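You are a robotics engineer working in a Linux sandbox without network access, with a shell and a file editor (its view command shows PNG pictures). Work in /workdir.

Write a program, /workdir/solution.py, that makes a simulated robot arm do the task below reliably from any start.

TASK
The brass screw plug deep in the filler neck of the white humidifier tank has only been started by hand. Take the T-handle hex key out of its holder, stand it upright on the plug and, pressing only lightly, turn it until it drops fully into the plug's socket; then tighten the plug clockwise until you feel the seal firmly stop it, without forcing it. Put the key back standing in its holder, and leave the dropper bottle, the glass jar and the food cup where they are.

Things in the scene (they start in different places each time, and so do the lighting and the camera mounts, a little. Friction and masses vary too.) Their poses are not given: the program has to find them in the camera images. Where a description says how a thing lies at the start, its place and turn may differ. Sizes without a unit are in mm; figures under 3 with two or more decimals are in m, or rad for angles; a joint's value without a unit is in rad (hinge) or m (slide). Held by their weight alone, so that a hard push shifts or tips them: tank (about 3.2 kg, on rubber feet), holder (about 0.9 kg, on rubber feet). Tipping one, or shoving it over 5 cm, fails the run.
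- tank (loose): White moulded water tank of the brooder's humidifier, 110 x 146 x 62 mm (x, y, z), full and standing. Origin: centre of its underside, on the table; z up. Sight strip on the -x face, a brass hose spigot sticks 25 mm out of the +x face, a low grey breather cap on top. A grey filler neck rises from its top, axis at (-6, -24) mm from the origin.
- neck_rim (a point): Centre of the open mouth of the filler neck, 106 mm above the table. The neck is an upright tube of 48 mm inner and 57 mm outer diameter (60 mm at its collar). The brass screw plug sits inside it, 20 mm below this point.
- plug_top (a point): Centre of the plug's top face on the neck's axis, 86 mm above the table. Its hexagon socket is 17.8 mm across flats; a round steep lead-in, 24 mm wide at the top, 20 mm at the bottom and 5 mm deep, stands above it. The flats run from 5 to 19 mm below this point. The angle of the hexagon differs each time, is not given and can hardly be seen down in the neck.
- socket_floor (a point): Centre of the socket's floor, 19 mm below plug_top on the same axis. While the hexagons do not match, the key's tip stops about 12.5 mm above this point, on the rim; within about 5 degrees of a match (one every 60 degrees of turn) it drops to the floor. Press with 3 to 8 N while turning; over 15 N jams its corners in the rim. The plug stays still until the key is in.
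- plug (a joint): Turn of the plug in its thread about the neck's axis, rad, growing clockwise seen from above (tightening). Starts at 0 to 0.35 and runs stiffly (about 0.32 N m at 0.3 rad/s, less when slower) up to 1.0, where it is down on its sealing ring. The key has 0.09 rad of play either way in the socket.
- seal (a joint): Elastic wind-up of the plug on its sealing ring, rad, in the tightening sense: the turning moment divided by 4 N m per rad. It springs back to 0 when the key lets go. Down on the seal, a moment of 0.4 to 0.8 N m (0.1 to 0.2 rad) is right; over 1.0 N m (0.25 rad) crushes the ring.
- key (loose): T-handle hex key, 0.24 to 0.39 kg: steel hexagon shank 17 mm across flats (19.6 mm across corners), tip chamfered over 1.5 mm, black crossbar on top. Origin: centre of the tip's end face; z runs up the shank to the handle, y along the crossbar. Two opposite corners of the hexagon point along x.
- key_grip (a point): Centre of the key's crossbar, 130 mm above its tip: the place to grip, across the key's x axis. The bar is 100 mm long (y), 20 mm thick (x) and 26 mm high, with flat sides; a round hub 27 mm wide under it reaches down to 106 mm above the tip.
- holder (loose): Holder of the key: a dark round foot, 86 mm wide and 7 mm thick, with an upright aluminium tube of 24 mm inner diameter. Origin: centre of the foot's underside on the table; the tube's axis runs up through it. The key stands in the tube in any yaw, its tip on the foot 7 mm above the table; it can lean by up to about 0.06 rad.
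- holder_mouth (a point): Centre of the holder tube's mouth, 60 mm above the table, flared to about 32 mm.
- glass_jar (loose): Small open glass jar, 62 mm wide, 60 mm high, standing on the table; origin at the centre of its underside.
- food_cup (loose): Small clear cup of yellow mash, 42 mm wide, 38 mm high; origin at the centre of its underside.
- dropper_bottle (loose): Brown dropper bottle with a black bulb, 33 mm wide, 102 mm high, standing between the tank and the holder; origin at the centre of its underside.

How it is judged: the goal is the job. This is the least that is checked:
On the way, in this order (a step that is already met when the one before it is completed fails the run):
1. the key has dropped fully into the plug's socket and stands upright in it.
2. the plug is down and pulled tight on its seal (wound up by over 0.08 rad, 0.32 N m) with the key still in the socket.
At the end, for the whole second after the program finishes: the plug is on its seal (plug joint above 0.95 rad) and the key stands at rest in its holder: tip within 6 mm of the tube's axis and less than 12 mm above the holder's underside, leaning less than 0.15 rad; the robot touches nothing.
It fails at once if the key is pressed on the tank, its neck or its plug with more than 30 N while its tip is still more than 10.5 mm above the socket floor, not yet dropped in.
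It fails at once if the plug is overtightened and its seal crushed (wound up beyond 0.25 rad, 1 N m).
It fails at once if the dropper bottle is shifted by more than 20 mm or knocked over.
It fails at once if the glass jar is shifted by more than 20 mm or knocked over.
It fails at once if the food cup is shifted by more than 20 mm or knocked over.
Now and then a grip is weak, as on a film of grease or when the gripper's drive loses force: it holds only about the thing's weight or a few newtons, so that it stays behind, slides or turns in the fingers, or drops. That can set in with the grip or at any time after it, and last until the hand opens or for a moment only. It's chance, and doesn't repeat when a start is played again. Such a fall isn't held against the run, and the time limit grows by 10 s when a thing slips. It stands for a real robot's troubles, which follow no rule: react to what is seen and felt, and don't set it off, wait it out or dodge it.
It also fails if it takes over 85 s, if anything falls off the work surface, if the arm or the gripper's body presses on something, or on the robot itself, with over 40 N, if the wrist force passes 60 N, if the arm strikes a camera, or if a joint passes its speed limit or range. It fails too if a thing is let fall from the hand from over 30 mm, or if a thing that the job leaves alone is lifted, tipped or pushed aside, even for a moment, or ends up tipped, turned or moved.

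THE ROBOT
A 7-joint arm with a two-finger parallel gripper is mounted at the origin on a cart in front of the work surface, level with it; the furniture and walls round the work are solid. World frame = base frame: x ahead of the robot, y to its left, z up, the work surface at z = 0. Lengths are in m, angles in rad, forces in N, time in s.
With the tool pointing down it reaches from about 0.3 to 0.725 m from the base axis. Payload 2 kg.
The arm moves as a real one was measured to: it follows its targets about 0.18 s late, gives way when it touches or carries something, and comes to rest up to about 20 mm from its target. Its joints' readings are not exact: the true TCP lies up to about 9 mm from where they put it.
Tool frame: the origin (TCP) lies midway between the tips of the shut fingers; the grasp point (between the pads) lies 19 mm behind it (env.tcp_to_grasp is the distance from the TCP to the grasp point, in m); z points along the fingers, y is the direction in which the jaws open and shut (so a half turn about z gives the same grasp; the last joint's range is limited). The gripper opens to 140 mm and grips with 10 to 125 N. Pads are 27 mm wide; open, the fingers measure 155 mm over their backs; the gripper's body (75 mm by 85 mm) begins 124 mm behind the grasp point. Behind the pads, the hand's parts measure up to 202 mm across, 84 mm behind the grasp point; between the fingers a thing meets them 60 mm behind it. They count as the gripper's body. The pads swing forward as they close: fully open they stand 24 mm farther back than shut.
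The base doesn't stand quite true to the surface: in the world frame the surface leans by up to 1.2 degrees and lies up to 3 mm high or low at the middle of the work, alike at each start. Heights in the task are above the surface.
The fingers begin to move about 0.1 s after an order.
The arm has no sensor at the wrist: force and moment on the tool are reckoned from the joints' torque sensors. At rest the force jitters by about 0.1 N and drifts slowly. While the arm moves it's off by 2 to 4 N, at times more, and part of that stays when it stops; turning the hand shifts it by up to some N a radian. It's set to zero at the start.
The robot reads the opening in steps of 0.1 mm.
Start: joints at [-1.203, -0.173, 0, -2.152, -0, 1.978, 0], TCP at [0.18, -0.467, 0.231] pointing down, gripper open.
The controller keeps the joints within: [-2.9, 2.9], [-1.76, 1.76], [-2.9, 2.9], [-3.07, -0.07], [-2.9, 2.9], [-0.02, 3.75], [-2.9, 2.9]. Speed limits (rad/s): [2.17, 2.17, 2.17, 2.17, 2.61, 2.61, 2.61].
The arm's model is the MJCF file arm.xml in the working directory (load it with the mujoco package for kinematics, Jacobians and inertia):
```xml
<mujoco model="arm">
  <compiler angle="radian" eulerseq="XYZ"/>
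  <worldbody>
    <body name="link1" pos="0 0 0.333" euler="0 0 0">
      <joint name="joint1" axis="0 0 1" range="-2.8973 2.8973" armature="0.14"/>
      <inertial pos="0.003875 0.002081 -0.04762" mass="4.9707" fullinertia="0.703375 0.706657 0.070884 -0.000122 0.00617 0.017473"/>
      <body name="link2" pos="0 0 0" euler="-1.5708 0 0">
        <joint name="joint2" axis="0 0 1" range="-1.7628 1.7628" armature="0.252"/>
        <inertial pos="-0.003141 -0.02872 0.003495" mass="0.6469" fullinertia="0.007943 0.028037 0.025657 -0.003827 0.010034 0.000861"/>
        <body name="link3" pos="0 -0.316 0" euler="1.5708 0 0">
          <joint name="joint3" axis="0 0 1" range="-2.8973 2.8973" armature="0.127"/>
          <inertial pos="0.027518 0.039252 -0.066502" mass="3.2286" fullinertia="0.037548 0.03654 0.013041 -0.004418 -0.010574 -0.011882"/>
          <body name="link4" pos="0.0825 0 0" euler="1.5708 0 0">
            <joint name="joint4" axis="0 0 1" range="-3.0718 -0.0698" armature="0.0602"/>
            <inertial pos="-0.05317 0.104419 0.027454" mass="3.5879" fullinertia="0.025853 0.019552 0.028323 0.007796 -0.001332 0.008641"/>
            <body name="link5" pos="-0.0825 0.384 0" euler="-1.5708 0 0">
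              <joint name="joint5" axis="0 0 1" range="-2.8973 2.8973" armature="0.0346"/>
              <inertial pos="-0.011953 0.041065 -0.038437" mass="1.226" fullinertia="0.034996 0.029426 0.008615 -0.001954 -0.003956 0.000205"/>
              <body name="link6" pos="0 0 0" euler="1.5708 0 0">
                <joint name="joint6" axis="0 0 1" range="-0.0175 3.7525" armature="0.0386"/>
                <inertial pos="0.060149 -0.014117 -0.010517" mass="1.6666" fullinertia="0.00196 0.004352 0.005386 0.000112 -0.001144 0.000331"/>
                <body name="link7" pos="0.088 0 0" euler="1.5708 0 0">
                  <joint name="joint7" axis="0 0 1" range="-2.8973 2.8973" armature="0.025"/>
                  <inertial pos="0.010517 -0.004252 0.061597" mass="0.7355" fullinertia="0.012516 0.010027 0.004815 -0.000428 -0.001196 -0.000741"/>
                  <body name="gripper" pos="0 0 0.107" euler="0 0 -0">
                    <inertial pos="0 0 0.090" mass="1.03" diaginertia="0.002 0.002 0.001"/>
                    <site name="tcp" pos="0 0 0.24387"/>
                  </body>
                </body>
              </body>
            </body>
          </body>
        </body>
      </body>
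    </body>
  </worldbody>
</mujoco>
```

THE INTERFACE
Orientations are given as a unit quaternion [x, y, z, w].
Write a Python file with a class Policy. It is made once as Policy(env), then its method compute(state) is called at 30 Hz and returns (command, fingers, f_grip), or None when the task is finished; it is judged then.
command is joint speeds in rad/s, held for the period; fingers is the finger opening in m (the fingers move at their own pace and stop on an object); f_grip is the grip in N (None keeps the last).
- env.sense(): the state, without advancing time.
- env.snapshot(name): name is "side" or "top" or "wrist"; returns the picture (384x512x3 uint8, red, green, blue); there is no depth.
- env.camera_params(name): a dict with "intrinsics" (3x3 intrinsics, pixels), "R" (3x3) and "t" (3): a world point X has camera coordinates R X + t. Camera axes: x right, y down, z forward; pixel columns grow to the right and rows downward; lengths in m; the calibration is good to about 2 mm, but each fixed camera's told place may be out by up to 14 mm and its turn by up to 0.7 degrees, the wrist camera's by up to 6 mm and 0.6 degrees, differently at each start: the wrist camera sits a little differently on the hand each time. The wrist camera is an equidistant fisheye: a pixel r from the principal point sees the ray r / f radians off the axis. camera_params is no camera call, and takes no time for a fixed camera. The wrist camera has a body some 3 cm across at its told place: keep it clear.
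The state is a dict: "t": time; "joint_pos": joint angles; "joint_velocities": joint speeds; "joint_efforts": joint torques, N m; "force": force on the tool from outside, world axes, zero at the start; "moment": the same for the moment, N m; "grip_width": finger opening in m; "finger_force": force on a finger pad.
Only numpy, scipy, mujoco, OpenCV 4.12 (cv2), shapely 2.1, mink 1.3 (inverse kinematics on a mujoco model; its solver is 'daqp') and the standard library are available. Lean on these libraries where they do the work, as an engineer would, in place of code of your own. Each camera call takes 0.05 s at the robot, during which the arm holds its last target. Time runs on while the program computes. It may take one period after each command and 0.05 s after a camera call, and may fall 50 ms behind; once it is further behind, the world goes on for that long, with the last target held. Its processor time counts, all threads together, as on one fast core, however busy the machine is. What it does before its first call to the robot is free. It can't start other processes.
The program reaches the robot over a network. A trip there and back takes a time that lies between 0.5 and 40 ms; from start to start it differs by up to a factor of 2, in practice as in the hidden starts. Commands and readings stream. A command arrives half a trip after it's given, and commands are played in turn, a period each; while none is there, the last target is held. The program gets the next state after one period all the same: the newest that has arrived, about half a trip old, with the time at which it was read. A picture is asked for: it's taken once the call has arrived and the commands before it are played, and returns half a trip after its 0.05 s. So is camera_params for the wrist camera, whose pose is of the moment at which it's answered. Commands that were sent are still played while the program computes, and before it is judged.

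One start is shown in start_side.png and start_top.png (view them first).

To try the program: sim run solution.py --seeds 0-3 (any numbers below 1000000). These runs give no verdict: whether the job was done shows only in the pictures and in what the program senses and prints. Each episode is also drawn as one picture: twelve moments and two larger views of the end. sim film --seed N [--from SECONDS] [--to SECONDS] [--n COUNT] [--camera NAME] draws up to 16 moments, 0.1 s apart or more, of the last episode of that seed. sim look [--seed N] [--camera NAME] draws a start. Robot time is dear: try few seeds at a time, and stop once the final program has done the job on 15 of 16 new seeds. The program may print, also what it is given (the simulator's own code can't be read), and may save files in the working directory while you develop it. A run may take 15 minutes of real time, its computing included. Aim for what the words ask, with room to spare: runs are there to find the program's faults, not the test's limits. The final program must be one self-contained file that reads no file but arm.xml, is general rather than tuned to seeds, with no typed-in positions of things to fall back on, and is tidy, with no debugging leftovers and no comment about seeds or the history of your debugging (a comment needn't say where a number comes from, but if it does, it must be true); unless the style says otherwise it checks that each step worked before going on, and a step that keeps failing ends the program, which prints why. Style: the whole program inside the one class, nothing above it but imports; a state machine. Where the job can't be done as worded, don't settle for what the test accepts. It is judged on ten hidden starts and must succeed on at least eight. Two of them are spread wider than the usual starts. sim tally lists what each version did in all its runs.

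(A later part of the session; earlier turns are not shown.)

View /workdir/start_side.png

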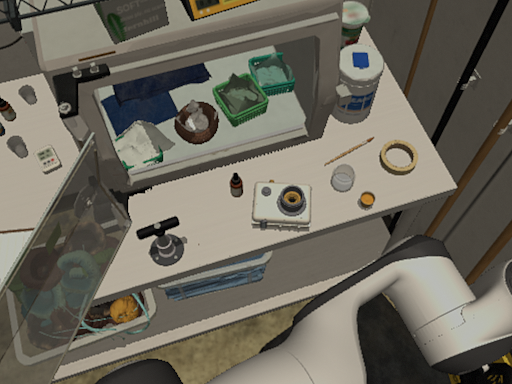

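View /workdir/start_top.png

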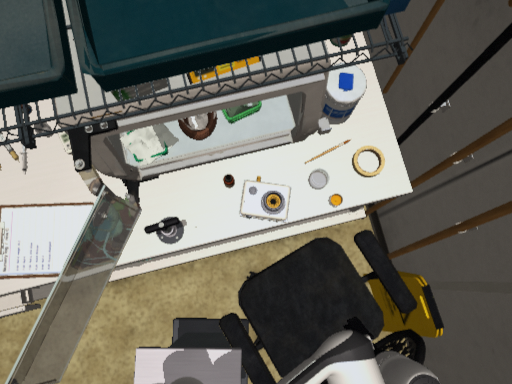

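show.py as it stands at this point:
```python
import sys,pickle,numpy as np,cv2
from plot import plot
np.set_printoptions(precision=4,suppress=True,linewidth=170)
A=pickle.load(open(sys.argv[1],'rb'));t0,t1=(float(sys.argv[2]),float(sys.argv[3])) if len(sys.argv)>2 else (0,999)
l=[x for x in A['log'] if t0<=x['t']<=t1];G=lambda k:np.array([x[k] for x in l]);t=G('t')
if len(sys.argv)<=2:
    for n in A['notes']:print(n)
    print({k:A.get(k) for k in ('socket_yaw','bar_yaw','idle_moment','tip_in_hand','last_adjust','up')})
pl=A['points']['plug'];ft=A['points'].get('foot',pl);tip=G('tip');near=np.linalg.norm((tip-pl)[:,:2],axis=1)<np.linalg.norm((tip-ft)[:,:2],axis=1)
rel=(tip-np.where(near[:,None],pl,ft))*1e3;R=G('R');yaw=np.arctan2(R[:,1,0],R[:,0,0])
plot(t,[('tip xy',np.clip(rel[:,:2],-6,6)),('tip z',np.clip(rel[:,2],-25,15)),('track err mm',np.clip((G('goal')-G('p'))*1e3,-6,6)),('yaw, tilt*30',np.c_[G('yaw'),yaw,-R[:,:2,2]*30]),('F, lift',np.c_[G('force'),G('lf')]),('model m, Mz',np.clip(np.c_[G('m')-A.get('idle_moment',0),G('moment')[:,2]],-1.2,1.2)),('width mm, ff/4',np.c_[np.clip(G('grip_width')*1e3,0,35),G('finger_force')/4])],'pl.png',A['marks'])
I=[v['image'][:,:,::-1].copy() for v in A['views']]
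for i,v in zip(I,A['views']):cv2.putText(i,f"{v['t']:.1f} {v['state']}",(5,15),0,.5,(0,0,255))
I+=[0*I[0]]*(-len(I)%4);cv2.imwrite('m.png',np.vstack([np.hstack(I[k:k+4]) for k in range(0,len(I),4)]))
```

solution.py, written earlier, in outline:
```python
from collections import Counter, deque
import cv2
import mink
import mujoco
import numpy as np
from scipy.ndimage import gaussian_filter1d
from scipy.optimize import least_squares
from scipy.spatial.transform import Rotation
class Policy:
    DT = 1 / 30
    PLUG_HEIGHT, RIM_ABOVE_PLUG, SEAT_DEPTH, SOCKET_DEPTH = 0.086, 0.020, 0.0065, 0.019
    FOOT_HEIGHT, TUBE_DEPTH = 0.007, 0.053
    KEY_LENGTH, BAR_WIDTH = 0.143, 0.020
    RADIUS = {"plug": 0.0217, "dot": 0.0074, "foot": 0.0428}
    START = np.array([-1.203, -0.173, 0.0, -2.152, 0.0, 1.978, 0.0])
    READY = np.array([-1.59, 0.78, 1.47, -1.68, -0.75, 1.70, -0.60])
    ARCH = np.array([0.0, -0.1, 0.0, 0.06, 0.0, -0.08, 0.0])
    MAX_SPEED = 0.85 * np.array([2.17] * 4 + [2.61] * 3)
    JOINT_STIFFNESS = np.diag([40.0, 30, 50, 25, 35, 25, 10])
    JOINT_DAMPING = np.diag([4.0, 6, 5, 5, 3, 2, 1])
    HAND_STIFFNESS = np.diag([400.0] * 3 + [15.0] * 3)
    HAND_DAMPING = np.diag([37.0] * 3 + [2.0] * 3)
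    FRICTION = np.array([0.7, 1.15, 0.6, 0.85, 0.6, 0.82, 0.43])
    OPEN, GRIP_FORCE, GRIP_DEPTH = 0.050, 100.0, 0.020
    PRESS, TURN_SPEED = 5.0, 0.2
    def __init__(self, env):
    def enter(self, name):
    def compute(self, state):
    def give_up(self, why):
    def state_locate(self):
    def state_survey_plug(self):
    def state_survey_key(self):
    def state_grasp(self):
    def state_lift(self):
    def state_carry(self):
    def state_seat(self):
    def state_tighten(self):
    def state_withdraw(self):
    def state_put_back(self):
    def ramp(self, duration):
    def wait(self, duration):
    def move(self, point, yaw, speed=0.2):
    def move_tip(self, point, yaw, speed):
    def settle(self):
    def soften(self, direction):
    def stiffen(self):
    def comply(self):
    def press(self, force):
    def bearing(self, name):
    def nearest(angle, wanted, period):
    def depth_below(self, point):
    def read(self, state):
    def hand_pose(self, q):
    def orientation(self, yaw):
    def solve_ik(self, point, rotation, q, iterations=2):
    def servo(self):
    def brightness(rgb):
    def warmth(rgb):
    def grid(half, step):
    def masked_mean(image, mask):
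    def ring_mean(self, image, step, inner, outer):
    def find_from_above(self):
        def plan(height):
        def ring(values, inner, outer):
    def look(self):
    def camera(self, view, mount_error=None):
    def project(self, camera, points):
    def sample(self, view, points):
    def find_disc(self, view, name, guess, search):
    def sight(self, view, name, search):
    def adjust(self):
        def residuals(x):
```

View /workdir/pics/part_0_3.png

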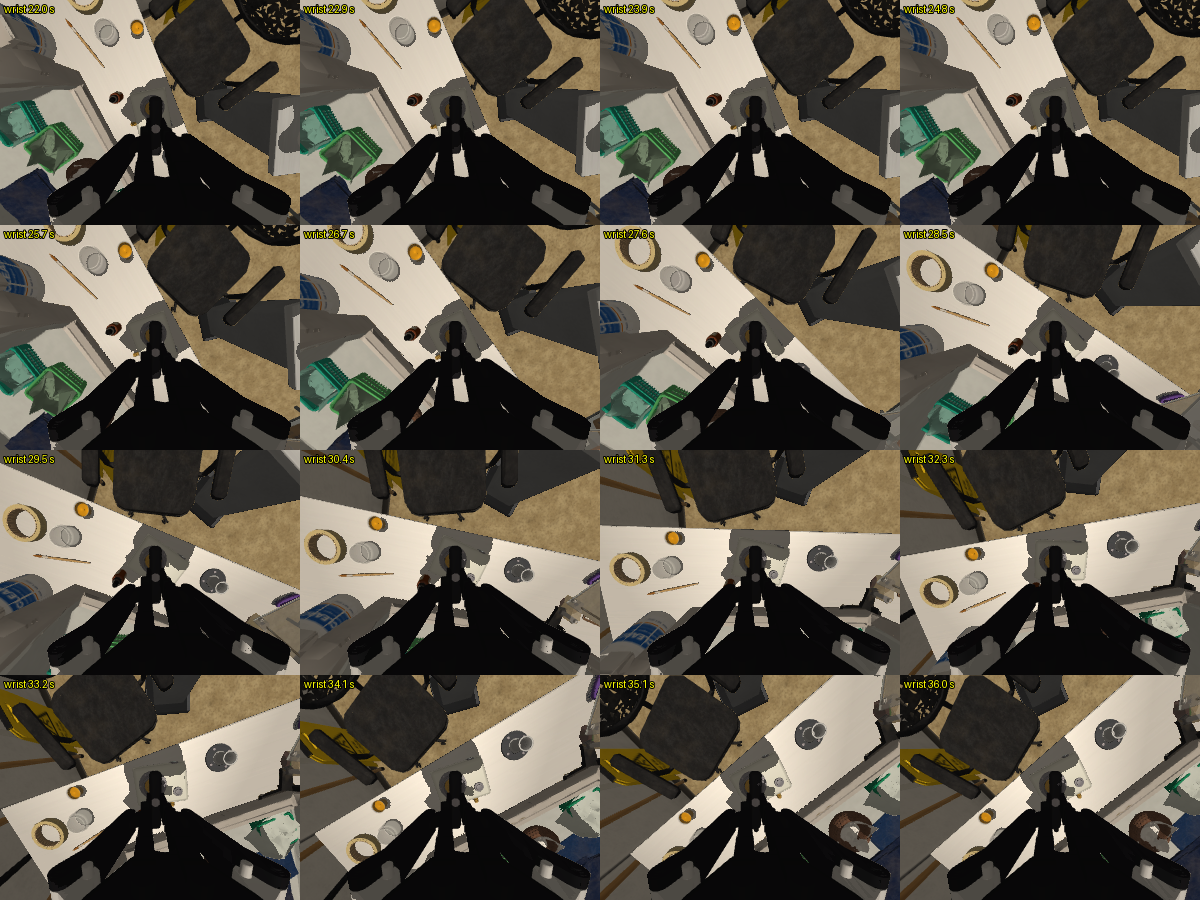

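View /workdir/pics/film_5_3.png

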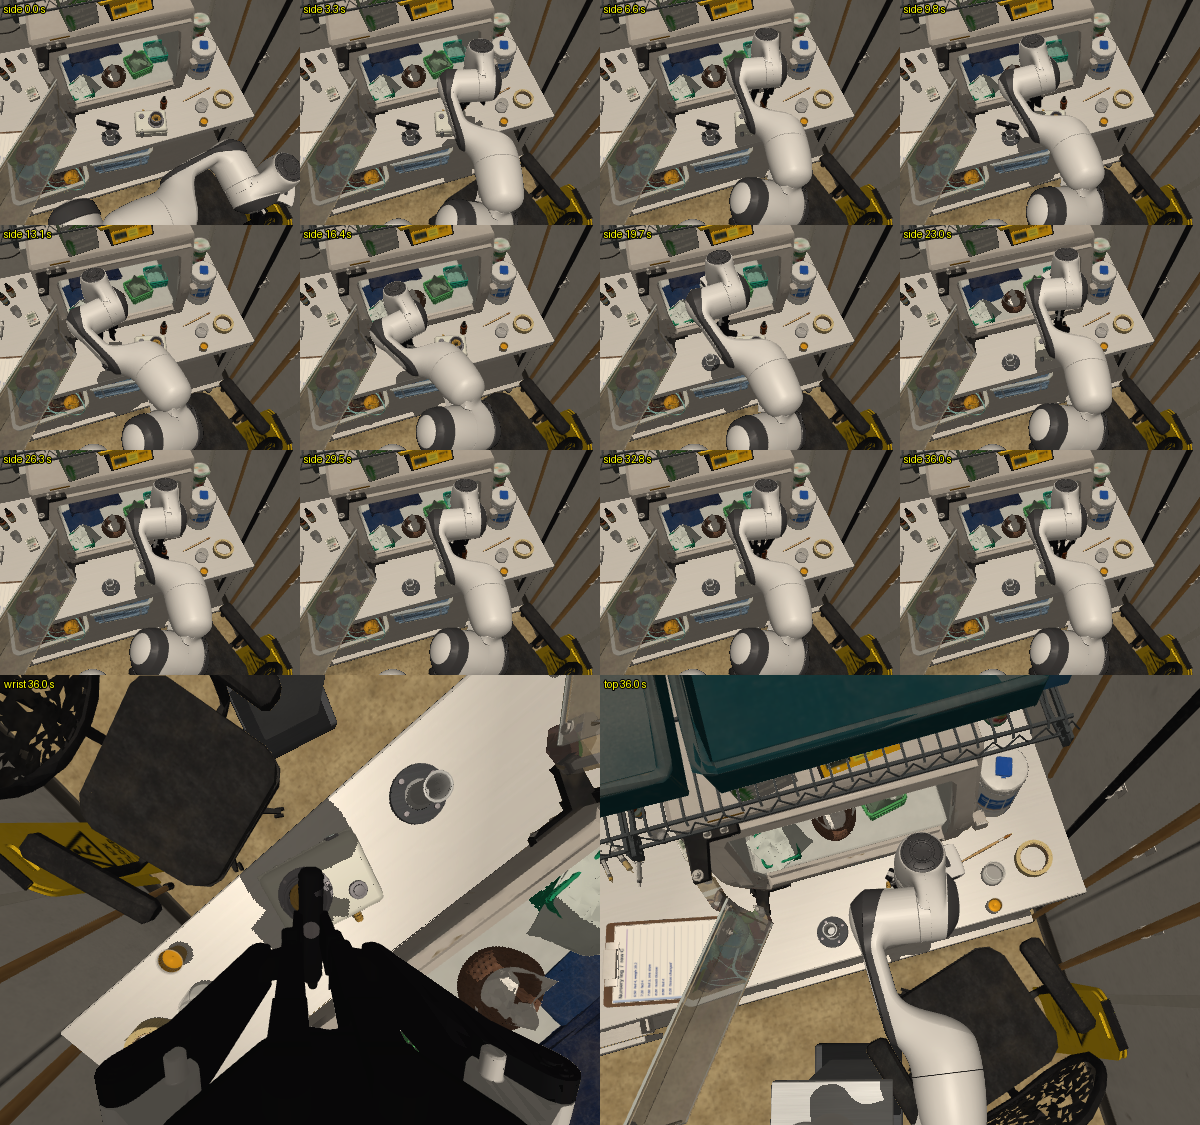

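```bash
cd /workdir; sim film --seed 3 --from 31.5 --to 35 --n 4 --camera wrist; sim film --seed 3 --from 22.3 --to 22.9 --n 4 --camera wrist; python - <<'E'
import cv2,numpy as np
I=[cv2.imread(f'/workdir/pics/part_{k}_3.png') for k in (2,3)];print([i.shape for i in I])
out=[]
for im in I:
    h,w=im.shape[:2];n=4 if w/h>3 else 2;W=w//n;H=W*3//4
    T=[im[r*H:(r+1)*H,c*W:(c+1)*W] for r in range(h//H) for c in range(n)][:4]
    T=[cv2.resize(t[int(H*.3):int(H*.8),int(W*.33):int(W*.71)],(450,450),interpolation=cv2.INTER_CUBIC) for t in T]
    out.append((255*(np.hstack(T)/255.)**.55).astype(np.uint8))
cv2.imwrite('/workdir/m.png',np.vstack(out))
E
```

View /workdir/m.png

```text
picture: /workdir/pics/part_2_3.png
picture: /workdir/pics/part_3_3.png
[(900, 1200, 3), (900, 1200, 3)]
```

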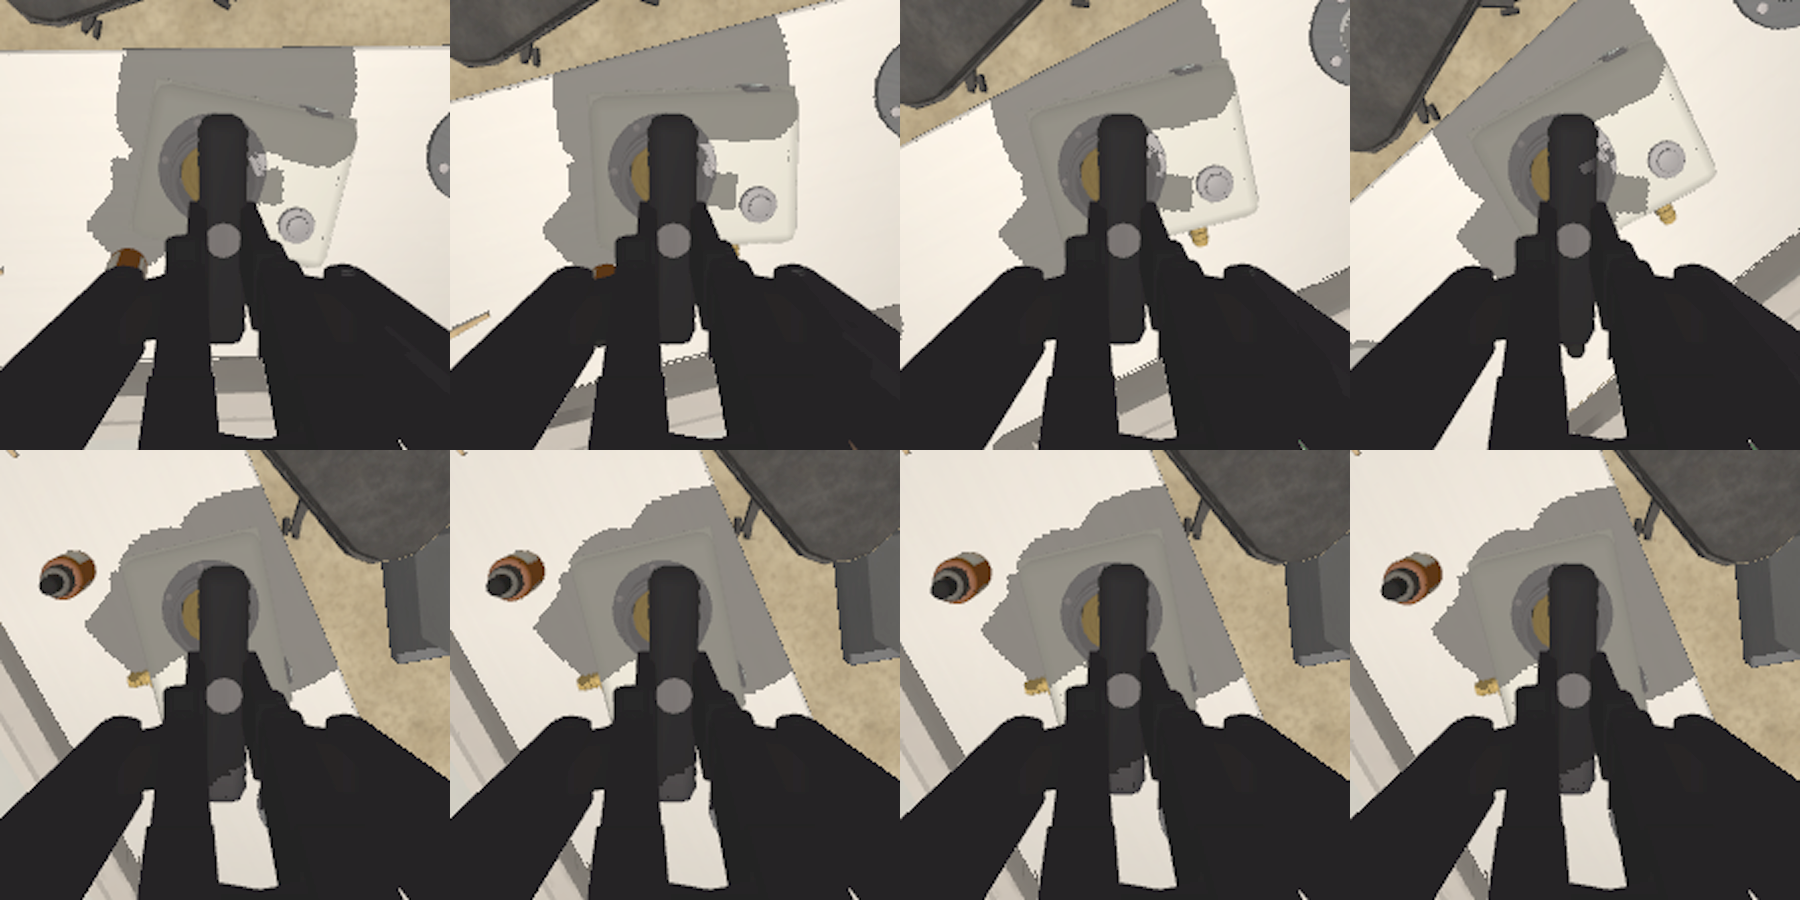

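```bash
cd /workdir; sim run dev.py --seeds 0-1; for f in $(ls -t d/r*.pkl | head -2); do python show.py $f | tail -1; python show.py $f 14 60; cp pl.png pl_$((++n)).png; echo $f; done
```

View /workdir/pl_1.png

View /workdir/pl_2.png

```text
seed 0: ran (49.46 s, 0.5 s of it while the program computed)
  peaks (forces smoothed over 0.04 s; joint_speed as a share of its limit): {'wrist_N': 15.93, 'joint_speed': 0.79}
  printed:
    /workdir/d/r211489_2254.pkl [(0, 'locate'), (5.7, 'survey_plug'), (11.3, 'survey_key'), (14.9, 'grasp'), (18.7, 'lift'), (20.5, 'carry'), (23.8, 'seat'), (28.9, 'tighten'), (37.6, 'withdraw'), (39.4, 'put_back'), (48.0, 'done')]
    {'plug': array([0.5511, 0.0027, 0.0826]), 'dot': array([ 0.6824, -0.2428,  0.1519]), 'foot': array([ 0.6833, -0.2469,  0.01  ])} [-0.0025  0.002   0.0002  0.0042 -0.0007  0.0001]
seed 1: ran (16.22 s, 0.46 s of it while the program computed)
  peaks (forces smoothed over 0.04 s; joint_speed as a share of its limit): {'wrist_N': 7.97, 'joint_speed': 0.78}
  printed:
    Stopped in state 'grasp': grip width 0.026199827838320748
    /workdir/d/r210514_2256.pkl [(0, 'locate'), (4.4, 'survey_plug'), (8.7, 'survey_key'), (12.6, 'grasp'), (14.9, 'done')]
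    {'plug': array([ 0.6179, -0.241 ,  0.0839]), 'dot': array([0.5997, 0.0459, 0.1466]), 'foot': array([0.5996, 0.0429, 0.0041])} [-0.0026 -0.0031 -0.0007  0.0032  0.0007 -0.0011]
seed 0 drawn, picture: /workdir/pics/film_7_0.png
seed 1 drawn, picture: /workdir/pics/film_7_1.png
2 run
       -0.1847, -0.3959, -0.8225, -0.1212,  0.2095,  1.115 , -0.261 ,  0.3336,  0.5481,  0.2469,  0.0165, -0.5295]), 'up': array([0., 0., 1.])}
d/r211489_2254.pkl
        0.0001, -0.0742,  0.1409, -0.3397,  0.2017,  0.2901, -0.056 ,  0.0434, -0.3755,  0.3471,  0.1635,  0.2707]), 'up': array([0., 0., 1.])}
d/r210514_2256.pkl
```

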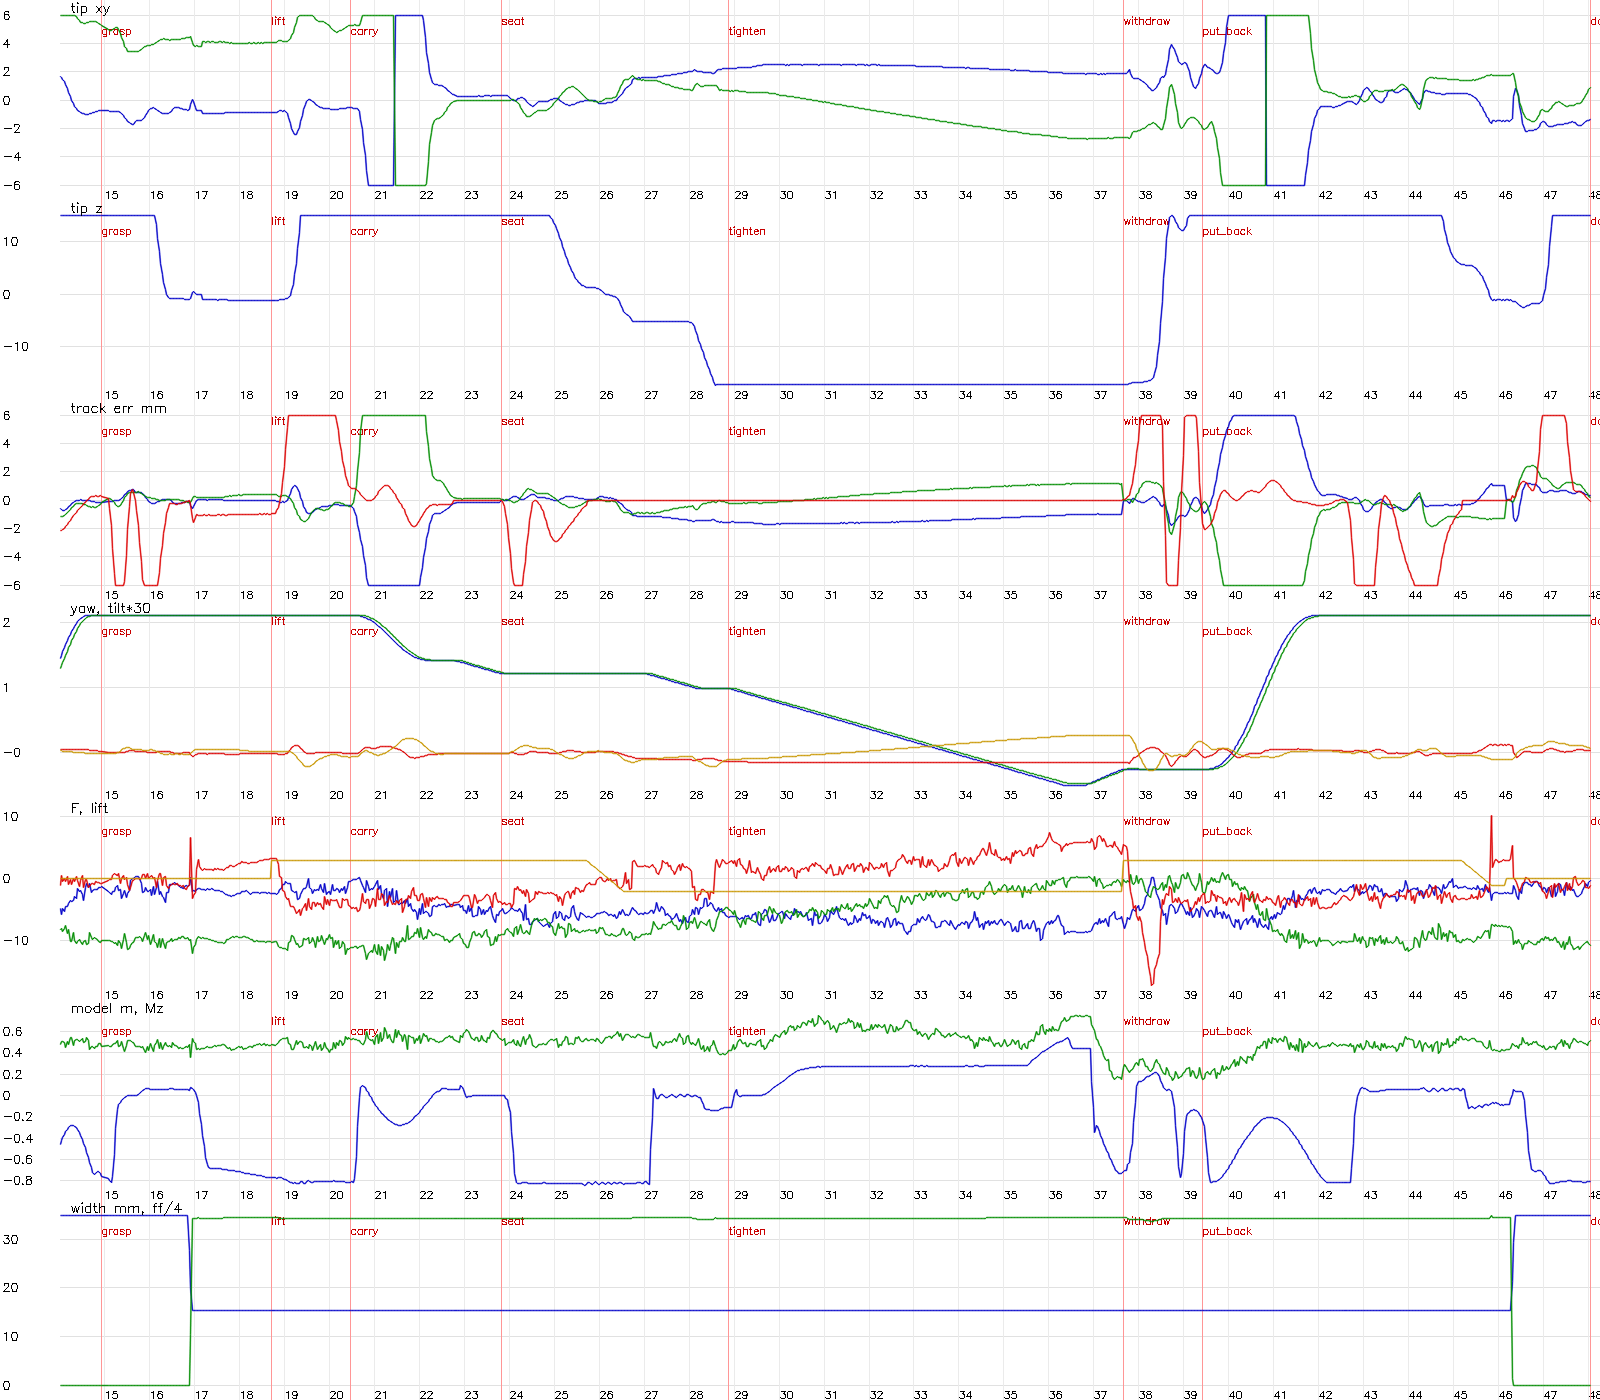

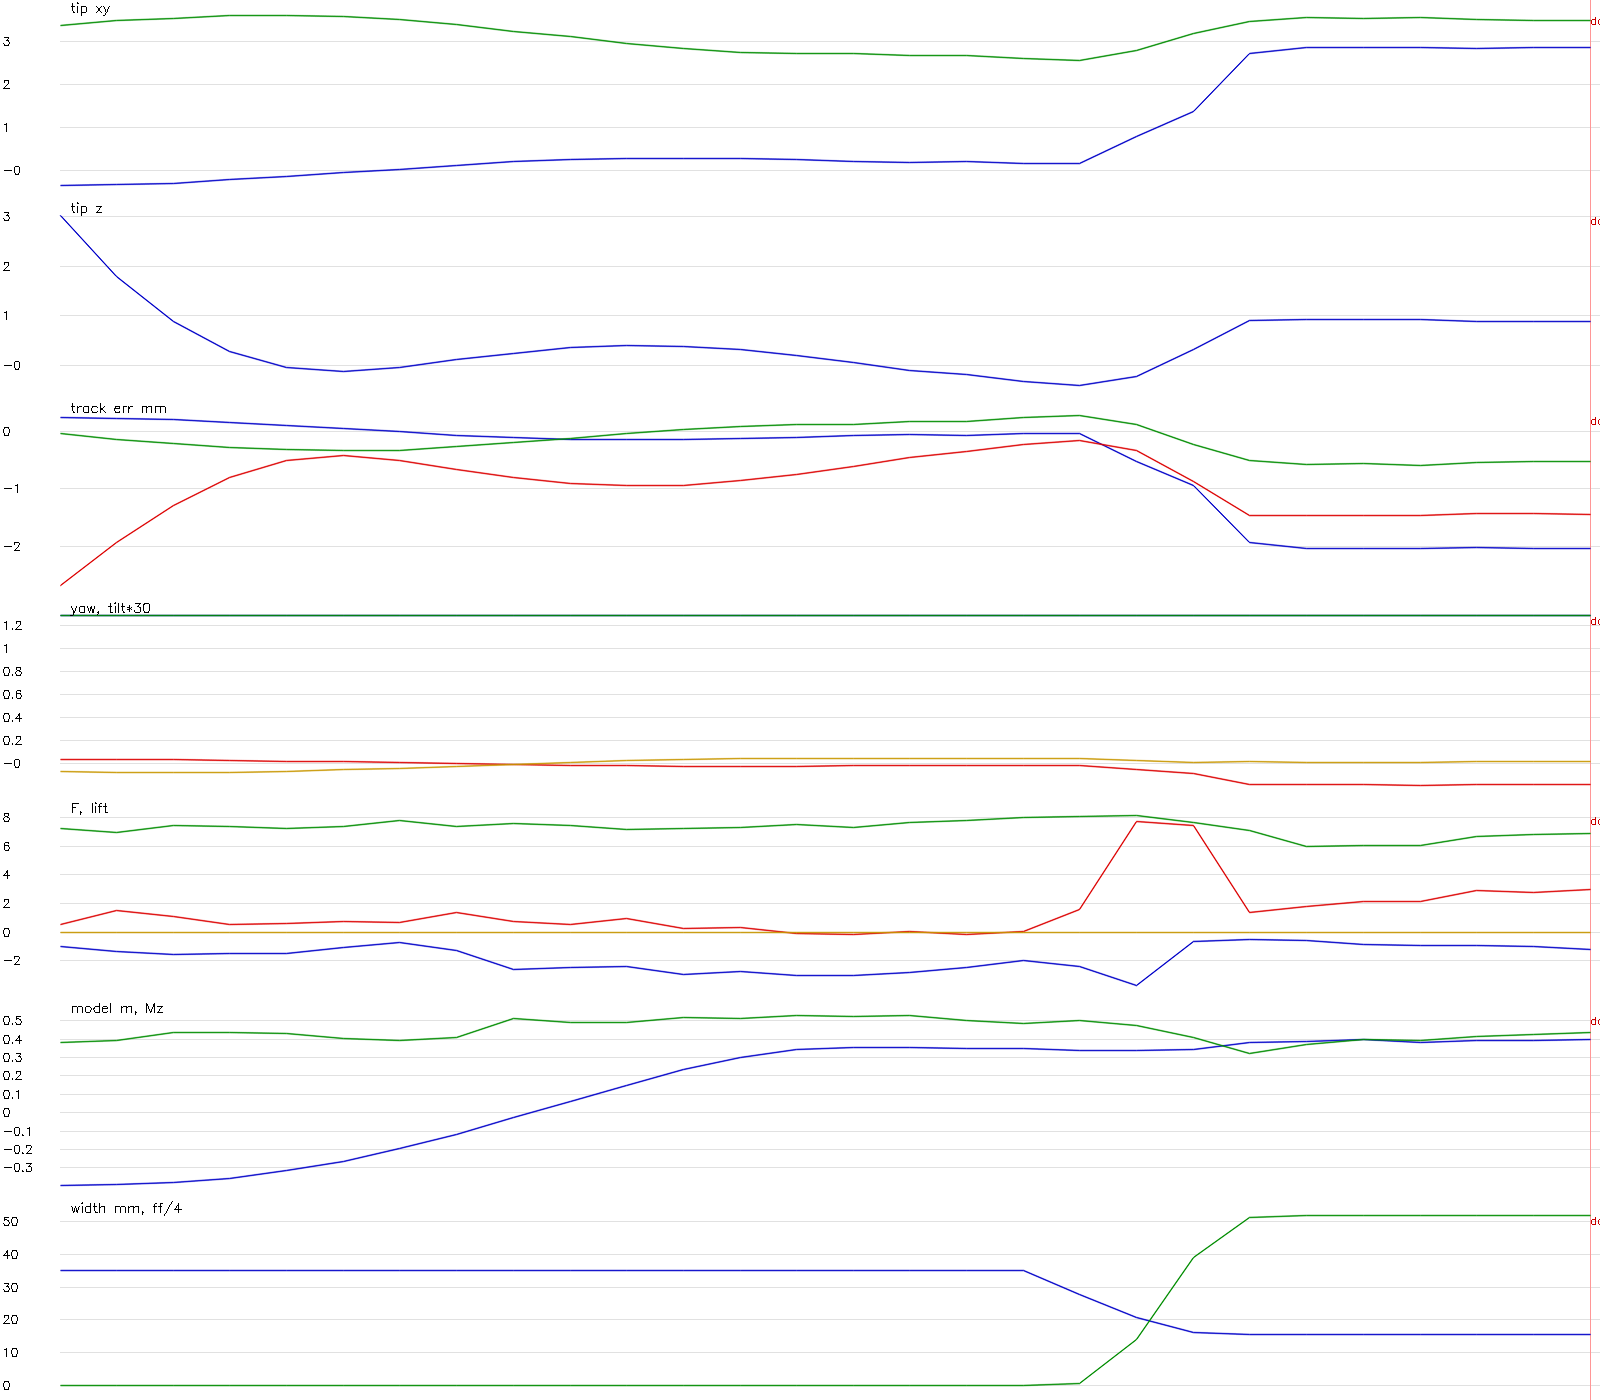

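```bash
cd /workdir; cat > ld.py <<'E'
import pickle,numpy as np,cv2
from solution import Policy
np.set_printoptions(precision=4,suppress=True,linewidth=170)
def load(f):
    A=pickle.load(open(f,'rb'));p=Policy(None);p.__dict__.update({k:A[k] for k in ('lens','mount_p','mount_R','mount_error','points','up')})
    for v in A['views']:v['image']=v['image'].astype(np.float32)
    return A,p
E
python - <<'E'
from ld import *
T=[]
for f in ('d/r209011_2123.pkl','d/r211489_2254.pkl','d/r210514_2256.pkl'):
    A,p=load(f);print(f,p.mount_error)
    for v in A['views']:
        if v['state'] in('grasp','carry','put_back'):
            c=p.find_disc(v,'dot',v['p']-.02*v['R'][:,2],.015);print(v['state'],None if c is None else v['R'].T@(c-v['p']),p.last_fit[2:])
    v=A['views'][0];row=[]
    for y in (-.07,.07):
        g=p.grid(.025,.000125)+[-.01,y,-.024];row.append(p.sample(v,g@v['R'].T+v['p']))
    v=A['views'][2]
    for y in (-.025,.025):
        g=p.grid(.025,.000125)+[-.01,y,-.002];row.append(p.sample(v,g@v['R'].T+v['p']))
    for r in row: r[200,::3]=(255,0,0);r[::3,200]=(255,0,0)
    T.append(np.hstack(row))
    l=A['log'];t=np.array([x['t'] for x in l]);k=[i for i,x in enumerate(l) if x['finger_force']>0][0]
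    print([(round(x['grip_width']*1e3,1),round(x['finger_force'])) for x in l[k-1:k+8]])
cv2.imwrite('m.png',np.vstack(T)[:,:,::-1].clip(0,255).astype(np.uint8))
E
```

View /workdir/m.png

```text
d/r209011_2123.pkl [ 0.001   0.0011 -0.0002  0.0047 -0.0016 -0.0003]
grasp [ 0.     -0.0001 -0.0205] (np.float64(0.00741810290674152), np.float64(1.0))
carry [-0.0001 -0.0001 -0.021 ] (np.float64(0.00743468856571934), np.float64(1.0))
[(27.7, 0), (19.4, 8), (15.0, 100), (15.0, 100), (15.0, 100), (15.0, 100), (15.0, 100), (15.0, 100), (15.0, 100)]
d/r211489_2254.pkl [-0.0025  0.002   0.0002  0.0042 -0.0007  0.0001]
grasp [ 0.0006 -0.0006 -0.0204] (np.float64(0.00741562554537014), np.float64(0.9861111111111112))
carry [ 0.0008 -0.0006 -0.0198] (np.float64(0.007391602591189152), np.float64(0.8888888888888888))
put_back [ 0.0006 -0.0005 -0.0205] (np.float64(0.007416717419333322), np.float64(0.9722222222222222))
put_back None (np.float64(0.0069358197803779074), np.float64(0.5277777777777778))
[(27.7, 0), (20.1, 42), (15.3, 137), (15.3, 137), (15.3, 137), (15.3, 137), (15.3, 138), (15.3, 138), (15.3, 137)]
d/r210514_2256.pkl [-0.0026 -0.0031 -0.0007  0.0032  0.0007 -0.0011]
[(35.9, 0), (27.7, 2), (20.7, 55), (16.0, 156), (15.4, 206), (15.4, 208), (15.4, 208), (15.4, 208), (15.4, 208)]
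```

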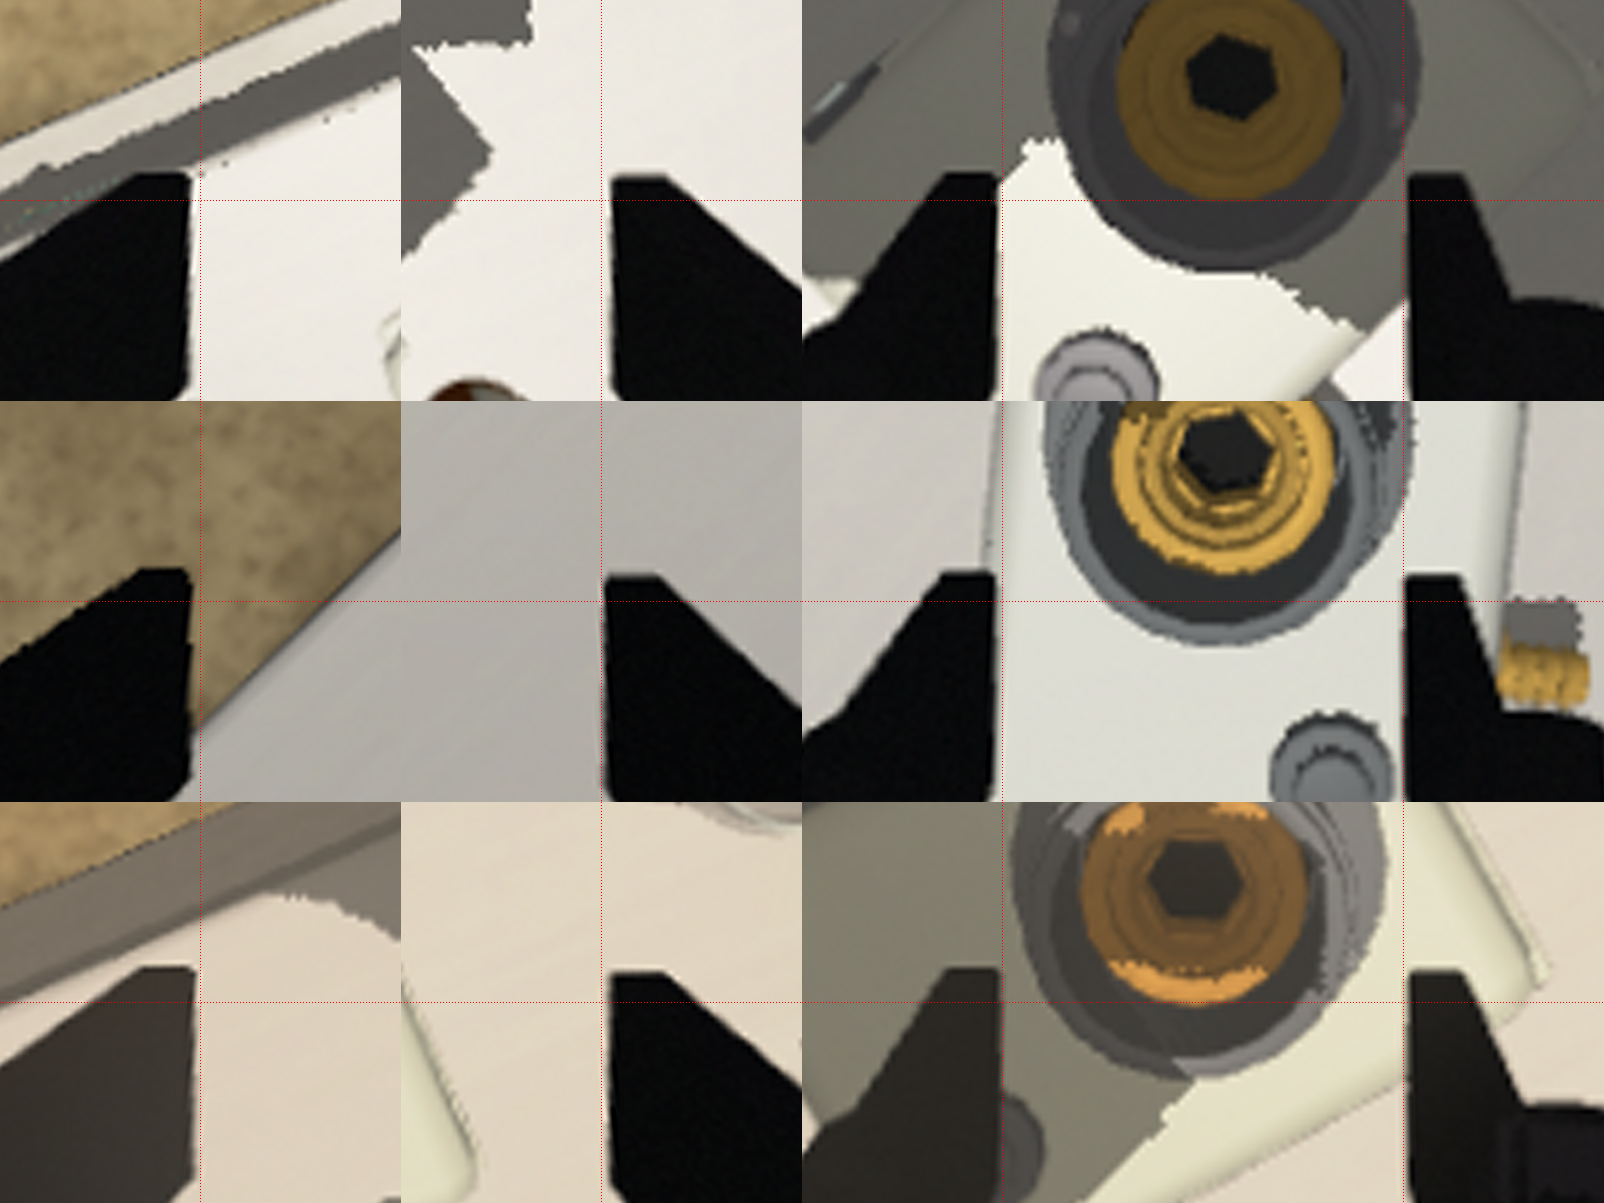

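```bash
cd /workdir; python - <<'E'
from ld import *
T=[]
for f in ('d/r211489_2254.pkl','d/r210514_2256.pkl'):
    A,p=load(f)
    for v in A['views'][4:]:
        c=v['p']-.02*v['R'][:,2] if v['state']!='survey_key' and v is not A['views'][-1] else p.points['dot']
        T.append(p.sample(v,c+p.grid(.03,.00015))[:400,:400])
cv2.imwrite('m.png',np.vstack([np.hstack(T[:4]),np.hstack(T[4:8])])[:,:,::-1].clip(0,255).astype(np.uint8))
E
```

View /workdir/m.png

View /workdir/pics/film_7_0.png

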